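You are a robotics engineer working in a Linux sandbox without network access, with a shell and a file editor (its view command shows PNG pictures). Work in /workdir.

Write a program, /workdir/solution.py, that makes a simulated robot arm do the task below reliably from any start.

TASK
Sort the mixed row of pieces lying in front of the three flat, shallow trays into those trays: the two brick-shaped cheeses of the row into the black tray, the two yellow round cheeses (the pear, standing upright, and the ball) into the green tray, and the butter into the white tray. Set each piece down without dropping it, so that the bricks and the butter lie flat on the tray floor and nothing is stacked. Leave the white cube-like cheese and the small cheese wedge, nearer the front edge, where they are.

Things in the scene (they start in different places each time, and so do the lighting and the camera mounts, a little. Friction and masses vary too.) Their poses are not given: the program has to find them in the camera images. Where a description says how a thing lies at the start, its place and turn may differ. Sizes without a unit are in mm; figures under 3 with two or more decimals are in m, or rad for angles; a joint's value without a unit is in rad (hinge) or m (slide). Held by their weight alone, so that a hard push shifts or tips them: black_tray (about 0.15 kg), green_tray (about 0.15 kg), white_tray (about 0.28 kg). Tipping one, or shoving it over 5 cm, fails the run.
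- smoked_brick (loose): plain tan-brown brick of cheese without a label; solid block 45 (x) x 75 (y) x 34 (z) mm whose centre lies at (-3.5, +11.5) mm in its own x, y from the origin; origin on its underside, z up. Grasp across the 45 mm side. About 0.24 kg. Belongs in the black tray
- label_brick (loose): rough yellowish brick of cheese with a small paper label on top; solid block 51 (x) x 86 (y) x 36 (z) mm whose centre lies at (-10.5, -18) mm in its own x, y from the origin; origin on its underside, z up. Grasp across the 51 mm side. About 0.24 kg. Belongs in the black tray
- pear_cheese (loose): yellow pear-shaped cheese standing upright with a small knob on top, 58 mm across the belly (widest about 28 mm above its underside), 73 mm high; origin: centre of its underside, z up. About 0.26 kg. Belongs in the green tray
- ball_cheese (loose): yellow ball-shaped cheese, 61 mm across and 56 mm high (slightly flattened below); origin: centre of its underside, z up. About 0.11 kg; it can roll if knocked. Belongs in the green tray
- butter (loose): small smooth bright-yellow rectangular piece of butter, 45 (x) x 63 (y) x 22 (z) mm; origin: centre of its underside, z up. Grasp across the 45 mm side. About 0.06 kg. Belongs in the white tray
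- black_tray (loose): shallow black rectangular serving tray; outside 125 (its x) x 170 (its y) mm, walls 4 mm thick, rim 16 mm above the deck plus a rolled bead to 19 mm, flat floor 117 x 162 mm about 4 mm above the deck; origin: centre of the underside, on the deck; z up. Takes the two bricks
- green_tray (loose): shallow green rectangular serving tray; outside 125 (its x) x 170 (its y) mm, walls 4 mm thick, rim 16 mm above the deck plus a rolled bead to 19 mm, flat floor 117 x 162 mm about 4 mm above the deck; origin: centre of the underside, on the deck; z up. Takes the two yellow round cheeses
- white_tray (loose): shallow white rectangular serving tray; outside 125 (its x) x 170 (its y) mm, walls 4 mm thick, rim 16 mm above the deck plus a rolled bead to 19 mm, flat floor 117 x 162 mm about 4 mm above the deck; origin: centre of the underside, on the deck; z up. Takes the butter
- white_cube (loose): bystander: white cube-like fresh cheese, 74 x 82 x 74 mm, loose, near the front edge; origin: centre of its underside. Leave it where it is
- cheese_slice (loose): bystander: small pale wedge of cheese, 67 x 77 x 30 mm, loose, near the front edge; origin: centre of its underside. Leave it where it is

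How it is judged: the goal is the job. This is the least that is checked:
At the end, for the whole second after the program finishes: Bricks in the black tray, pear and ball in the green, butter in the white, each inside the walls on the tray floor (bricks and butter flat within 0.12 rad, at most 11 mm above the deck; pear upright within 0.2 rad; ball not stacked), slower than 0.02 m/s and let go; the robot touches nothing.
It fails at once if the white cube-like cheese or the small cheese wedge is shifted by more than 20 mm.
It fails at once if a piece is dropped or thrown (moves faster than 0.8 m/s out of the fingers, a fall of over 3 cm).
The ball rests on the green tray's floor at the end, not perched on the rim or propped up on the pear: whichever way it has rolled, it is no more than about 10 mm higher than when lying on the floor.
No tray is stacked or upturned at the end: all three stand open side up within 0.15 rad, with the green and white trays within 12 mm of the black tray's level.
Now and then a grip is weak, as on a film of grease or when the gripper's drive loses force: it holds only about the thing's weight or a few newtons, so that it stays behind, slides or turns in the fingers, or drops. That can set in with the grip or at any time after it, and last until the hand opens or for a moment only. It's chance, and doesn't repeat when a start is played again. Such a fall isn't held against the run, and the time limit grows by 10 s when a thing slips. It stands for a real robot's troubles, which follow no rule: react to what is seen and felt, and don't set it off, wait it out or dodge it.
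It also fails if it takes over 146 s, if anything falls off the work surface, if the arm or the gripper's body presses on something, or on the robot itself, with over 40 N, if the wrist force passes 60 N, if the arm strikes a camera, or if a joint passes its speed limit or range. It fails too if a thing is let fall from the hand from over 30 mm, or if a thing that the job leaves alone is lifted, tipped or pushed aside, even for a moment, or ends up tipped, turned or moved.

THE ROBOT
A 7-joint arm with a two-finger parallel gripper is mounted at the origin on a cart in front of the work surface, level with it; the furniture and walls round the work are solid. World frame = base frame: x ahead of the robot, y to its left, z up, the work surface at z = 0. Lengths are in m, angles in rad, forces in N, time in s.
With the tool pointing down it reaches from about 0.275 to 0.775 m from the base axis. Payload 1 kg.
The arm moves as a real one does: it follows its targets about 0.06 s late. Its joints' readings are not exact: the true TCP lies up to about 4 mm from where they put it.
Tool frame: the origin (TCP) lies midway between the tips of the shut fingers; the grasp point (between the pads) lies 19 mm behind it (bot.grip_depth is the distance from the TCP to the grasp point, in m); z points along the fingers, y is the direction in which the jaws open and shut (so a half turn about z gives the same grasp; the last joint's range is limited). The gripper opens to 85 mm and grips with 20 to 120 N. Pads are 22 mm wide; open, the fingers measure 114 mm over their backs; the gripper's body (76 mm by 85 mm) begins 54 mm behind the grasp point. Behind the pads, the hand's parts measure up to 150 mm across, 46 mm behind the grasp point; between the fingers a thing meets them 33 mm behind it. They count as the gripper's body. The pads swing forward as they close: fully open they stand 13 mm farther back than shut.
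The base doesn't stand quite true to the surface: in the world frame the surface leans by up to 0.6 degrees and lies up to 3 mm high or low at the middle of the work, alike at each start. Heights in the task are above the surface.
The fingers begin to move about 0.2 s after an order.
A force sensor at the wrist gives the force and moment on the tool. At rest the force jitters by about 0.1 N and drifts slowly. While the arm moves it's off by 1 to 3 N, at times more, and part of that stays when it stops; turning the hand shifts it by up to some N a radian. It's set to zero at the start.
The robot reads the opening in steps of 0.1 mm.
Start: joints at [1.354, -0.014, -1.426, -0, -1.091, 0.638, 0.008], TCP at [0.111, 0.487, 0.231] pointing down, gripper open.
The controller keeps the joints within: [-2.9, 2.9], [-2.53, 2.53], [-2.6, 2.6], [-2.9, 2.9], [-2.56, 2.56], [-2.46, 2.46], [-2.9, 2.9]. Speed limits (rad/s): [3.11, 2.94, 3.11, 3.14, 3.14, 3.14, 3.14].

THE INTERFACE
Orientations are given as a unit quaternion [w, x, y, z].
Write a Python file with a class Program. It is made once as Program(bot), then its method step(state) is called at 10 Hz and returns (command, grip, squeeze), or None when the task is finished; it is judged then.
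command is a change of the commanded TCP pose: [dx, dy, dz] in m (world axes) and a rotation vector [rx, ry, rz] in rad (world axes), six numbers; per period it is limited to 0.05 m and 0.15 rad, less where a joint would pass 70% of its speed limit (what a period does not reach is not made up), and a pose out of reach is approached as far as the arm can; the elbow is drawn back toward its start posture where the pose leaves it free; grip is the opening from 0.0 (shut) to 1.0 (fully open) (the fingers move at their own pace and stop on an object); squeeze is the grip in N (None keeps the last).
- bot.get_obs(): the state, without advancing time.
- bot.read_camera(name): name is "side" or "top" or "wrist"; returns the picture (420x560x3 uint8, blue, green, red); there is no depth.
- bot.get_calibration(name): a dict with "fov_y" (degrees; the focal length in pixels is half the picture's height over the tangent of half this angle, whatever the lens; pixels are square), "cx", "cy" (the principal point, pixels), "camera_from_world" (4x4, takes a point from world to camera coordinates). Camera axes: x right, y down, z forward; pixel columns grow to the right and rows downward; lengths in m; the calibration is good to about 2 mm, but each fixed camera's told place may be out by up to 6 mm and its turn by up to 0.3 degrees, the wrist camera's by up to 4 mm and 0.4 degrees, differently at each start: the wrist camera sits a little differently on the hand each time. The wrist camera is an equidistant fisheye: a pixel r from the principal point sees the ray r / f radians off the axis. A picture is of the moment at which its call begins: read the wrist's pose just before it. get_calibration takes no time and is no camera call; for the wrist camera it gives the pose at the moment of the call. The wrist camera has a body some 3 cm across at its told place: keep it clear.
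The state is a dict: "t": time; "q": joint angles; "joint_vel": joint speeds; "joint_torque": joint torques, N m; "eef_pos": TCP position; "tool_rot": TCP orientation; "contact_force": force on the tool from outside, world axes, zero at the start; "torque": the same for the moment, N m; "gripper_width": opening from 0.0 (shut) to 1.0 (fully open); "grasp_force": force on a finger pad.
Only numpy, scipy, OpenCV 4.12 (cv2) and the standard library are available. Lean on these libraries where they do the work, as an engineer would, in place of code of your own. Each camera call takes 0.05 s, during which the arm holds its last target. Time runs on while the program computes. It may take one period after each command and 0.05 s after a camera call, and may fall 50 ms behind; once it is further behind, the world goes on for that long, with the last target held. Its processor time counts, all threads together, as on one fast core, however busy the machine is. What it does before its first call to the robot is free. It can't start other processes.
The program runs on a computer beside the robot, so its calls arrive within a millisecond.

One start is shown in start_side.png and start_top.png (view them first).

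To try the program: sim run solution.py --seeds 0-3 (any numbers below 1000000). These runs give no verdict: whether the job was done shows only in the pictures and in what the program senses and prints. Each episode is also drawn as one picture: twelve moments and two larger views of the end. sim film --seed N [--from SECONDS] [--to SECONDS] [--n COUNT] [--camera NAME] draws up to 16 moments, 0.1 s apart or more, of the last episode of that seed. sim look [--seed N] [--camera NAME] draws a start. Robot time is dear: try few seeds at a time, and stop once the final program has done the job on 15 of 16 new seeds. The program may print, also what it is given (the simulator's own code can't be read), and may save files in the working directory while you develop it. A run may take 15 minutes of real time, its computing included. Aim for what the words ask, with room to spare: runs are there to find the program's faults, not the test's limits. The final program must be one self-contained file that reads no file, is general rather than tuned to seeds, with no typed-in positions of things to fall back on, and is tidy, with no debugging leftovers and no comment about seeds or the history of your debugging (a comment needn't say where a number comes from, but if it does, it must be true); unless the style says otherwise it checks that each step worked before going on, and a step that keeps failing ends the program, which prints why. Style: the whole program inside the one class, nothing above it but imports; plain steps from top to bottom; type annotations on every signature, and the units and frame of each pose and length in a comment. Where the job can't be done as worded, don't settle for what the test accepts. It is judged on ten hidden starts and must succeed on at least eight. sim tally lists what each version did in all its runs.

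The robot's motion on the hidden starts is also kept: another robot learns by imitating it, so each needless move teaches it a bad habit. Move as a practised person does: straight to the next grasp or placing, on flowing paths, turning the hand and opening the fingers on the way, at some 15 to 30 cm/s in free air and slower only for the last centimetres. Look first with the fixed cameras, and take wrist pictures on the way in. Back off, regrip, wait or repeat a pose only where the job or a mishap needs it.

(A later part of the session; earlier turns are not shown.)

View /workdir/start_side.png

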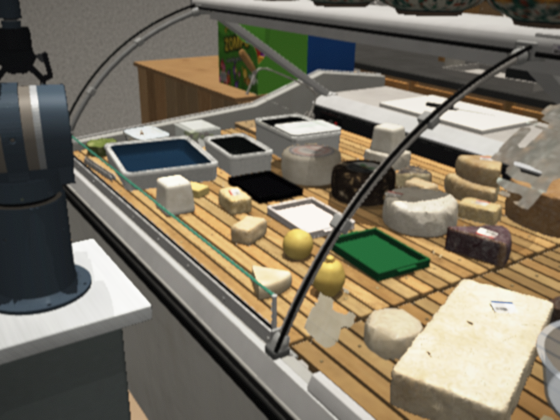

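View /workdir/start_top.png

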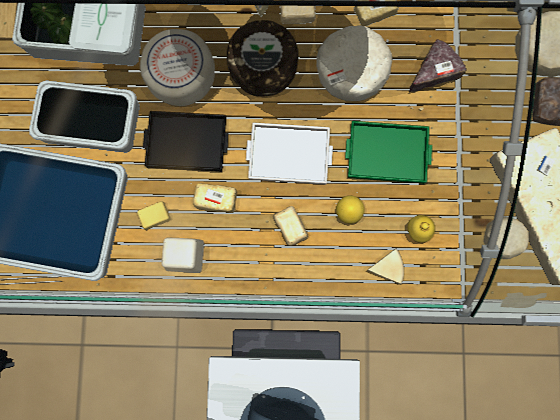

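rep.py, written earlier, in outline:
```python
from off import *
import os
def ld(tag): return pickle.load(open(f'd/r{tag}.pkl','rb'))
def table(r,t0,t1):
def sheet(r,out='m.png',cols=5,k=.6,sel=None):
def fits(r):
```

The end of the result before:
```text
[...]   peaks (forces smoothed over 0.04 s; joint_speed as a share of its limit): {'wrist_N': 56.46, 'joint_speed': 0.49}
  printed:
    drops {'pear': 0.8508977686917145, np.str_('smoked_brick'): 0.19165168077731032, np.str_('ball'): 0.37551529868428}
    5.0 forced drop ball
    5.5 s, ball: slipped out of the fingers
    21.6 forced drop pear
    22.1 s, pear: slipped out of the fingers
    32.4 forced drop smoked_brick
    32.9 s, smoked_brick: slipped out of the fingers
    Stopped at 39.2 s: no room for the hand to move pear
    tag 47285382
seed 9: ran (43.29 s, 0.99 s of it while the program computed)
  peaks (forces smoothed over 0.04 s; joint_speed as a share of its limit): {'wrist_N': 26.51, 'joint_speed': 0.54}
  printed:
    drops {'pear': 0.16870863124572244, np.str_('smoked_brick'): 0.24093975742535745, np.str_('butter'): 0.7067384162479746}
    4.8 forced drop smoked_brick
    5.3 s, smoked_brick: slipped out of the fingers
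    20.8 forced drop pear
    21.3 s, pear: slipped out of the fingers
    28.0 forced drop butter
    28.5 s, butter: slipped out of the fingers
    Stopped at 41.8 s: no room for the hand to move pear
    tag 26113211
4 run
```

```bash
cd /workdir; python3 - <<'E'
from rep import *
for k,t in enumerate('44609993 47285382 26113211'.split()):
    r=ld(t); print(t); sheet(r,f'm{k}.png',5,.6,lambda v:v.ph.startswith('recov') or v is r['V'][-1])
    pk=max(r['L'],key=lambda l:np.linalg.norm(l['st']['contact_force']))['st']['t']; table(r,pk-.7,pk+.5)
    print(r['poses']['pear'][:3,2:].T, r['poses']['green_tray'][:3,3])
a=[cv2.imread(f'm{k}.png') for k in range(3)]; cv2.imwrite('m.png',np.vstack(a))
E
sim film --seed 7 --from 29.5 --to 33.6 --n 12
```

View /workdir/m.png

```text
44609993
30.23 carry pear     [ 453.9 -101.7   60. ] [472.3 -72.5  56.1] F [-0.7  0.2 -1.8] M [-0.03  0.02  0.  ] w 55.9 gf 32.3 cpu 0.000
30.33 carry pear     [465.3 -83.3  59.8] [485.6 -51.3  56.1] F [-0.2 -0.4 -1.6] M [-0.03  0.01  0.  ] w 55.9 gf 32.3 cpu 0.000
30.43 carry pear     [478.1 -63.   60. ] [499.8 -28.8  56.1] F [-1.4 -0.7 -2.2] M [-0.02  0.01  0.01] w 55.9 gf 32.3 cpu 0.000
30.53 carry pear     [492.2 -41.1  60.3] [512.8  -8.2  53.9] F [ 0.1 -1.3  0.3] M [-0.01  0.    0.  ] w 62.0 gf 0.0 cpu 0.002
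30.63 carry pear     [506.7 -19.   60.1] [518.7   1.1  48.3] F [-0.2 -0.5  0.4] M [-0.   -0.02  0.  ] w 62.1 gf 0.0 cpu 0.000
30.73 recover pear   [518.3  -2.   56.9] [524.1   9.7  43.2] F [ 1.2  1.2 -0.3] M [ 0.05 -0.06 -0.  ] w 49.0 gf 0.0 cpu 0.000
30.83 recover pear   [525.3   5.7  51.5] [526.5  13.6  40.9] F [ 3.1 -5.6 26.3] M [-1.11 -0.91 -0.08] w 34.2 gf 11.1 cpu 0.000
30.93 recover pear   [529.1  11.5  50.9] [526.5  13.6  40.9] F [-8.  -4.4 52.8] M [-0.59  1.27  0.01] w 31.7 gf 34.1 cpu 0.000
31.03 recover pear   [529.5  13.9  47.5] [526.5  13.6  40.9] F [0.8 0.2 0.3] M [ 0.01 -0.04 -0.  ] w 44.9 gf 0.0 cpu 0.000
31.13 recover pear   [528.5  13.9  46. ] [526.5  13.6  40.9] F [ 0.  -0.4  0.1] M [-0.01 -0.   -0.  ] w 59.7 gf 0.0 cpu 0.000
31.23 recover pear   [527.7  13.8  44.6] [526.5  13.6  40.9] F [ 0.1  0.  -0.1] M [-0.01 -0.01  0.  ] w 73.7 gf 0.0 cpu 0.000
31.33 recover pear   [527.1  13.8  43.2] [526.5  13.6  44.9] F [-0.  -0.1 -0. ] M [-0.01 -0.01  0.  ] w 77.9 gf 0.0 cpu 0.000
31.43 recover pear   [526.9  13.8  42.8] [526.5  13.6  54.9] F [-0.1 -0.   0.1] M [-0.01  0.01  0.  ] w 77.9 gf 0.0 cpu 0.000
[[0.521 0.848 0.101]
 [0.518 0.007 0.029]] [0.634 0.208 0.004]
47285382
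21.55 carry pear     [ 514.4 -202.    80.2] [ 544.9 -226.9   74.7] F [-0.9  0.5 -2.1] M [ 0.2  -0.09 -0.01] w 54.6 gf 32.3 cpu 0.000
21.65 carry pear     [ 534.6 -217.5   80. ] [ 563.7 -241.6   74.6] F [-0.5  0.7 -2.9] M [ 0.19 -0.11 -0.01] w 54.6 gf 32.3 cpu 0.000
21.75 carry pear     [ 554.5 -232.7   80.1] [ 580.1 -254.5   72. ] F [-0.1 -0.1 -3.4] M [ 0.19 -0.12 -0.  ] w 54.6 gf 32.3 cpu 0.007
21.90 carry pear     [ 572.6 -247.1   79.4] [ 593.  -264.3   66.5] F [-1.9  1.5  0.5] M [ 0.16  0.02 -0.03] w 60.7 gf 0.0 cpu 0.051
22.00 carry pear     [ 587.1 -257.9   76.3] [ 601.3 -270.2   59. ] F [0.3 0.7 0.4] M [ 0.11 -0.08 -0.01] w 60.7 gf 0.0 cpu 0.000
22.10 recover pear   [ 599.8 -267.3   70.1] [ 608.9 -275.6   52.1] F [-0.4 -0.3  0.2] M [ 0.07 -0.11  0.  ] w 47.6 gf 0.0 cpu 0.000
22.20 recover pear   [ 604.4 -273.1   63.9] [ 612.3 -278.    48.9] F [-13.6  -3.6  66.1] M [-1.7   4.49 -0.11] w 32.7 gf 26.8 cpu 0.000
22.30 recover pear   [ 613.6 -280.7   63.3] [ 612.3 -278.    48.9] F [ 1.1 -1.2  2.5] M [-0.09 -0.14  0.03] w 17.6 gf 0.7 cpu 0.000
22.40 recover pear   [ 613.9 -280.9   56.8] [ 612.3 -278.    48.9] F [-0.4  0.3 -1.2] M [ 0.14 -0.04 -0.01] w 30.8 gf 0.0 cpu 0.000
22.50 recover pear   [ 613.9 -280.1   56. ] [ 612.3 -278.    48.9] F [ 0.1  0.4 -0. ] M [ 0.12 -0.06 -0.01] w 45.7 gf 0.0 cpu 0.000
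22.60 recover pear   [ 613.7 -279.7   55.2] [ 612.3 -278.    48.9] F [0.  0.7 0.5] M [ 0.12 -0.06 -0.  ] w 60.5 gf 0.0 cpu 0.000
22.70 recover pear   [ 613.  -279.3   53. ] [ 612.3 -278.    48.9] F [-0.   0.1 -0.2] M [ 0.11 -0.06 -0.01] w 74.3 gf 0.0 cpu 0.000
[[ 0.139 -0.99   0.   ]
 [ 0.607 -0.238  0.035]] [ 0.605 -0.23   0.002]
26113211
14.13 reach ball     [464.6 -79.   36.5] [463.9 -79.7  19.6] F [-1.   0.3  0. ] M [-0.01 -0.    0.01] w 81.0 gf 0.0 cpu 0.000
14.23 reach ball     [463.7 -78.8  24.7] [463.9 -79.7  12.8] F [-1.5 -0.4 -0.1] M [-0.    0.    0.01] w 81.0 gf 0.0 cpu 0.000
14.33 reach ball     [463.5 -78.8  16.2] [463.9 -79.7   9.5] F [-0.6  0.   0.1] M [-0.   -0.    0.01] w 81.0 gf 0.0 cpu 0.000
14.43 grasp ball     [463.6 -78.8  11. ] [463.9 -79.7   9.4] F [-0.6 -0.1 -0.1] M [-0.01 -0.    0.01] w 81.0 gf 0.0 cpu 0.000
14.53 grasp ball     [463.7 -78.8   9.4] [463.9 -79.7   9.4] F [-0.9 -0.1 -0.1] M [-0.   -0.01  0.01] w 81.0 gf 0.0 cpu 0.000
14.63 grasp ball     [463.9 -78.9   9.4] [463.9 -79.7   9.4] F [-0.8 -0.   0.1] M [-0.   -0.01  0.01] w 81.0 gf 0.0 cpu 0.001
14.73 grasp ball     [464.1 -78.9   9.5] [463.9 -79.7   9.4] F [-0.7 -0.1  0.2] M [-0.   -0.01  0.01] w 68.6 gf 0.0 cpu 0.001
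14.83 grasp ball     [464.5 -79.    9.7] [463.9 -79.7   9.4] F [-3.   0.4 29.5] M [0.05 0.23 0.01] w 57.8 gf 28.8 cpu 0.000
14.93 carry ball     [464.5 -79.    9.7] [463.9 -79.7  13.3] F [-3.9  0.7 26.4] M [0.08 0.48 0.01] w 57.8 gf 28.3 cpu 0.004
15.03 carry ball     [464.5 -79.    9.9] [463.9 -79.7  22.7] F [-2.1  0.5  9.7] M [0.05 0.21 0.01] w 57.6 gf 29.9 cpu 0.001
15.13 carry ball     [462.5 -78.6  12.3] [464.3 -79.4  34.4] F [-0.6  0.1 -1.6] M [-0.   -0.03  0.01] w 57.5 gf 32.2 cpu 0.000
15.23 carry ball     [459.8 -78.2  22.2] [469.4 -75.1  45.1] F [-2.   0.2 -2.1] M [0.01 0.04 0.02] w 57.5 gf 32.3 cpu 0.000
15.33 carry ball     [464.6 -78.3  37.5] [479.7 -66.4  51.3] F [-1.8 -0.9 -1.3] M [-0.05  0.03  0.01] w 57.5 gf 32.3 cpu 0.000
[[-0.202 -0.979 -0.003]
 [ 0.503  0.117  0.032]] [0.616 0.007 0.003]
picture: /workdir/pics/part_1_7.png
```

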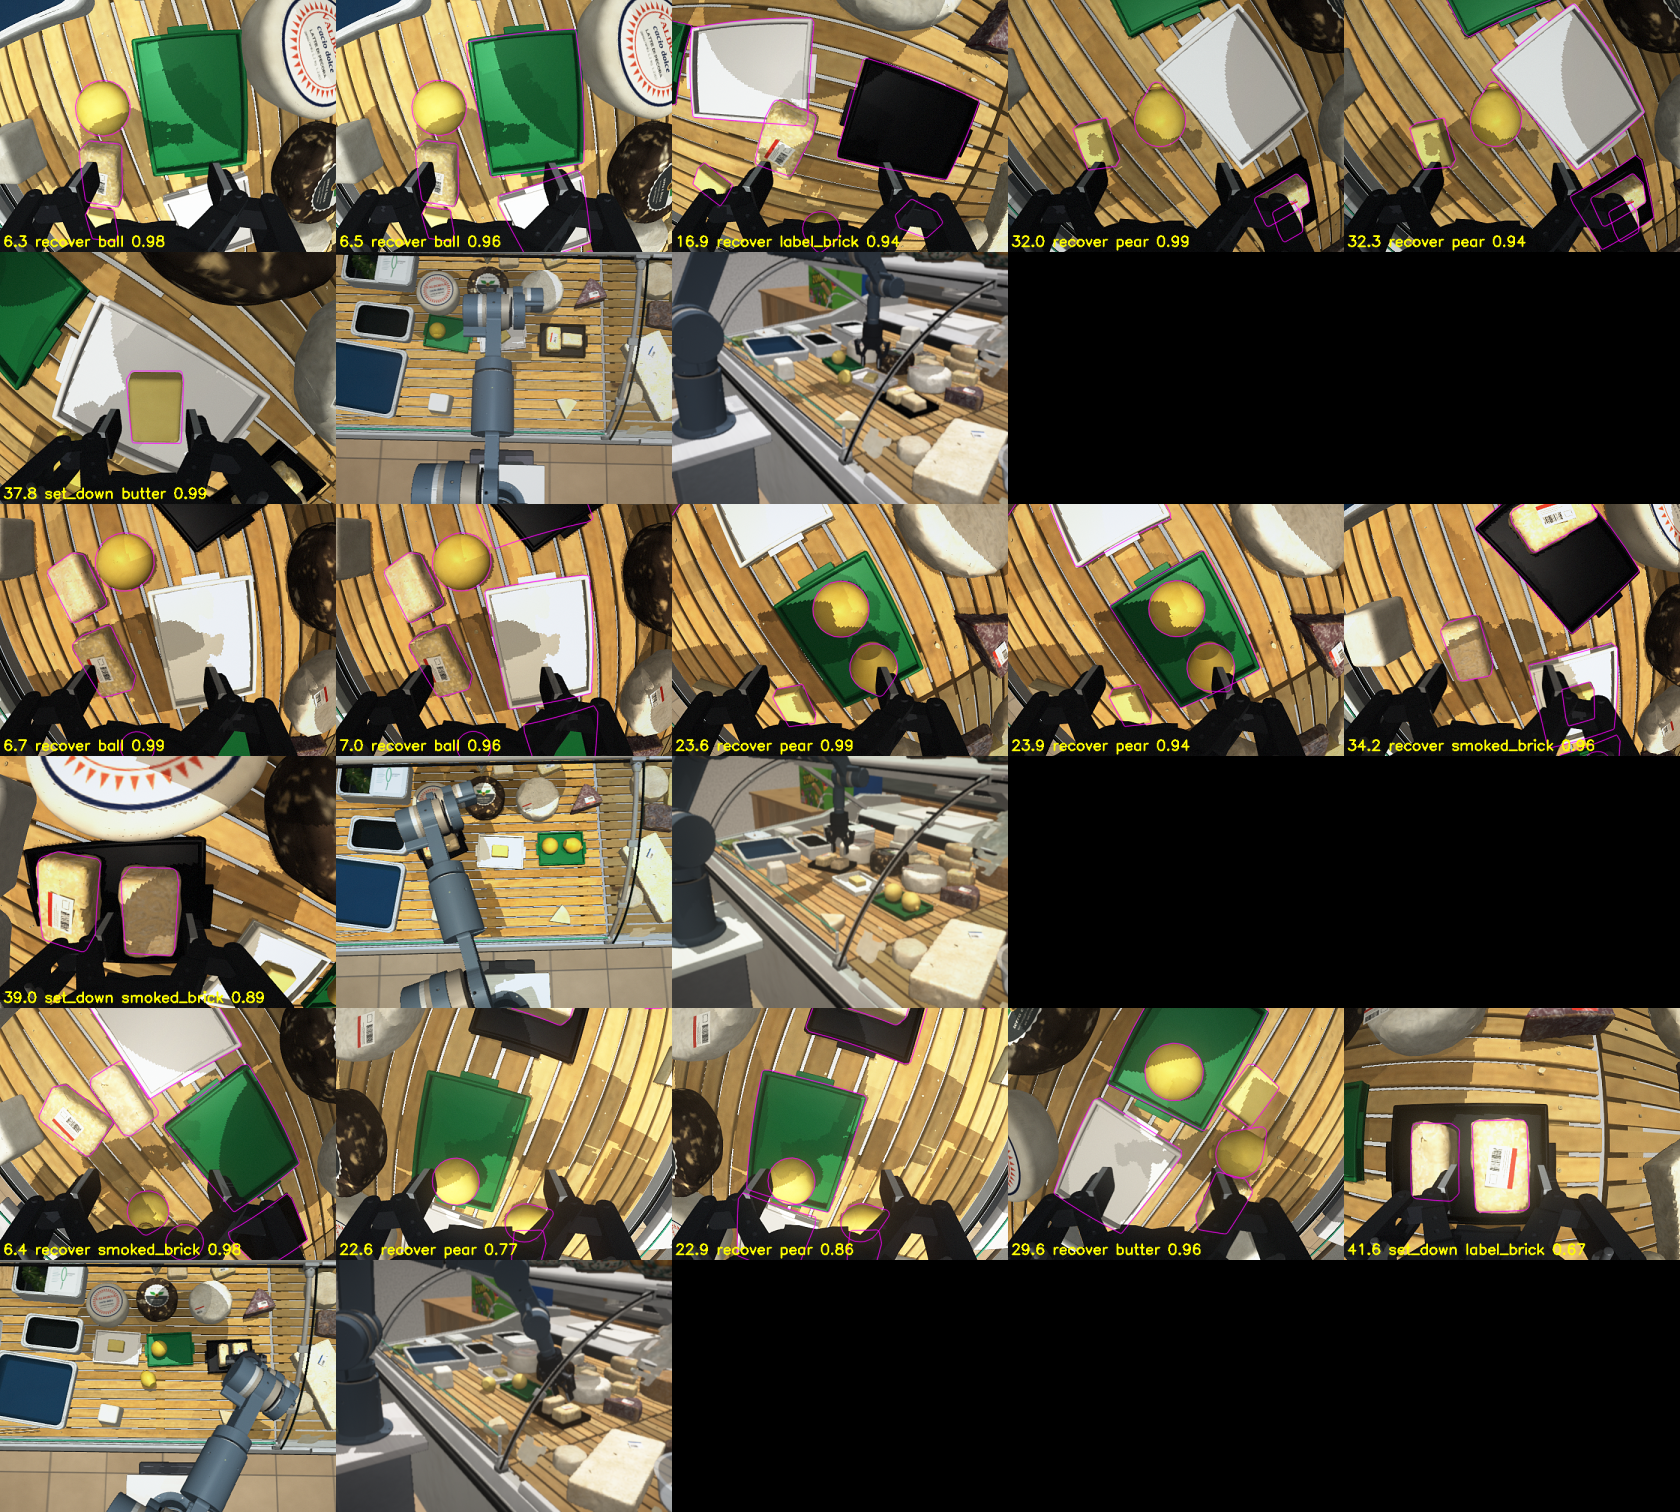

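View /workdir/pics/part_1_7.png

```bash
cd /workdir; cat > t6.py <<'E'
from rep import *
np.set_printoptions(precision=2)
for t in '44609993 26113211 47285382'.split():
    r=ld(t); p=Program(None); p.poses=r['poses']; p.stance=r['L'][-1]['stance']; p.state=r['L'][-1]['st']
    g,pk,c=p.grip_options('pear',0,0); ob=p.obstacles('pear'); rm=p.room(pk,p.hand_spheres(.078),ob,.08)
    print(t)
    for a,b,d in zip(pk,c,rm): print(np.degrees(a[3:]),'%.1f'%b,'%.1f'%(d.min()*1e3),d.argmin(),'%.1f'%(d[-1]*1e3))
    pl=p.plan_transfer('pear'); print(pl.pick,pl.place,pl.cost,pl.pick_room,pl.clearance)
E
python3 t6.py
```

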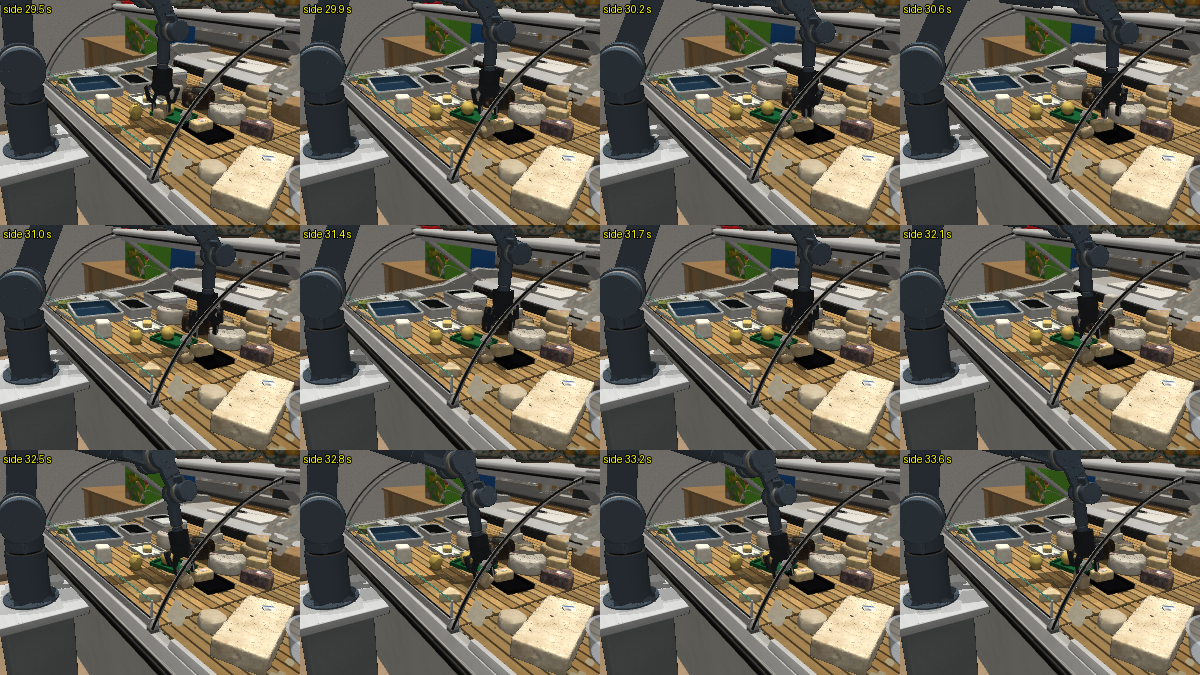

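```text
44609993
[-121.56 -110.1    67.63] 3.6 -285.4 37 -285.4
[-121.56 -114.36   70.25] 3.7 -312.6 37 -312.6
[-121.56 -118.62   72.86] 3.9 -336.9 37 -336.9
[-121.56 -122.88   75.48] 4.0 -358.1 37 -358.1
[-121.56 -127.14   78.1 ] 4.2 -376.4 37 -376.4
[-121.56 -131.4    80.71] 4.3 -391.6 37 -391.6
[-121.56 -135.66   83.33] 4.4 -403.9 37 -403.9
[-121.56 -139.92   85.95] 4.6 -413.1 37 -413.1
[-121.56 -144.18   88.57] 4.7 -419.4 37 -419.4
[-121.56 -148.44   91.18] 4.9 -422.8 37 -422.8
[-121.56 -152.71   93.8 ] 5.0 -423.5 37 -423.5
[-121.56  149.79  -92.01] 4.9 -421.5 37 -421.5
[ 0.53  0.02  0.04 -2.12 -1.92  1.18] [ 0.64  0.18  0.02  0.91  0.62 -0.48] 349.8039834297731 -0.2853998692248316 -0.2853998692248316
26113211
[ 78.37 132.42 -27.26] 3.8 -326.2 37 -326.2
[ 78.37 137.32 -28.26] 3.9 -347.1 37 -347.1
[ 78.37 142.22 -29.27] 4.1 -365.4 37 -365.4
[ 78.37 147.12 -30.28] 4.2 -381.2 37 -381.2
[ 78.37 152.01 -31.29] 4.3 -394.4 37 -394.4
[ 78.37 156.91 -32.3 ] 4.5 -405.1 37 -405.1
[ 78.37 161.81 -33.3 ] 4.6 -413.3 37 -413.3
[ 78.37 166.71 -34.31] 4.8 -419.1 37 -419.1
[ 78.37 171.6  -35.32] 4.9 -422.5 37 -422.5
[  78.37 -176.11   36.25] 5.0 -423.3 37 -423.3
[  78.37 -171.21   35.24] 4.9 -421.7 37 -421.7
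[  78.37 -166.31   34.23] 4.7 -417.4 37 -417.4
[ 0.5   0.1   0.05  1.37  2.31 -0.48] [ 0.62 -0.02  0.02  1.12  0.71 -0.34] 267.5703233354189 -0.32618555457322795 -0.32618555457322795
47285382
[ 98.   133.69  18.79] 103.8 -341.1 37 -341.1
[ 98.   138.64  19.48] 103.9 -361.9 37 -361.9
[ 98.   143.59  20.18] 104.0 -379.7 37 -379.7
[ 98.   148.54  20.88] 4.2 -394.6 37 -394.6
[ 98.   153.49  21.57] 4.3 -406.4 37 -406.4
[ 98.   158.44  22.27] 4.5 -415.1 37 -415.1
[ 98.   163.39  22.96] 4.6 -420.7 37 -420.7
[ 98.   168.35  23.66] 4.7 -423.3 37 -423.3
[ 98.   173.3   24.36] 4.9 -422.8 37 -422.8
[  -8.46  126.77 -127.79] 5.0 -419.3 37 -419.3
[  98.   -173.3   -24.36] 4.9 -412.9 37 -412.9
[  98.   -168.35  -23.66] 4.7 -403.8 37 -403.8
[ 0.61 -0.26  0.04  1.71  2.77  0.39] [ 0.61 -0.27  0.03 -1.05 -1.06 -0.61] 404.16065278291404 -0.42359945931529663 -0.42359945931529663
```

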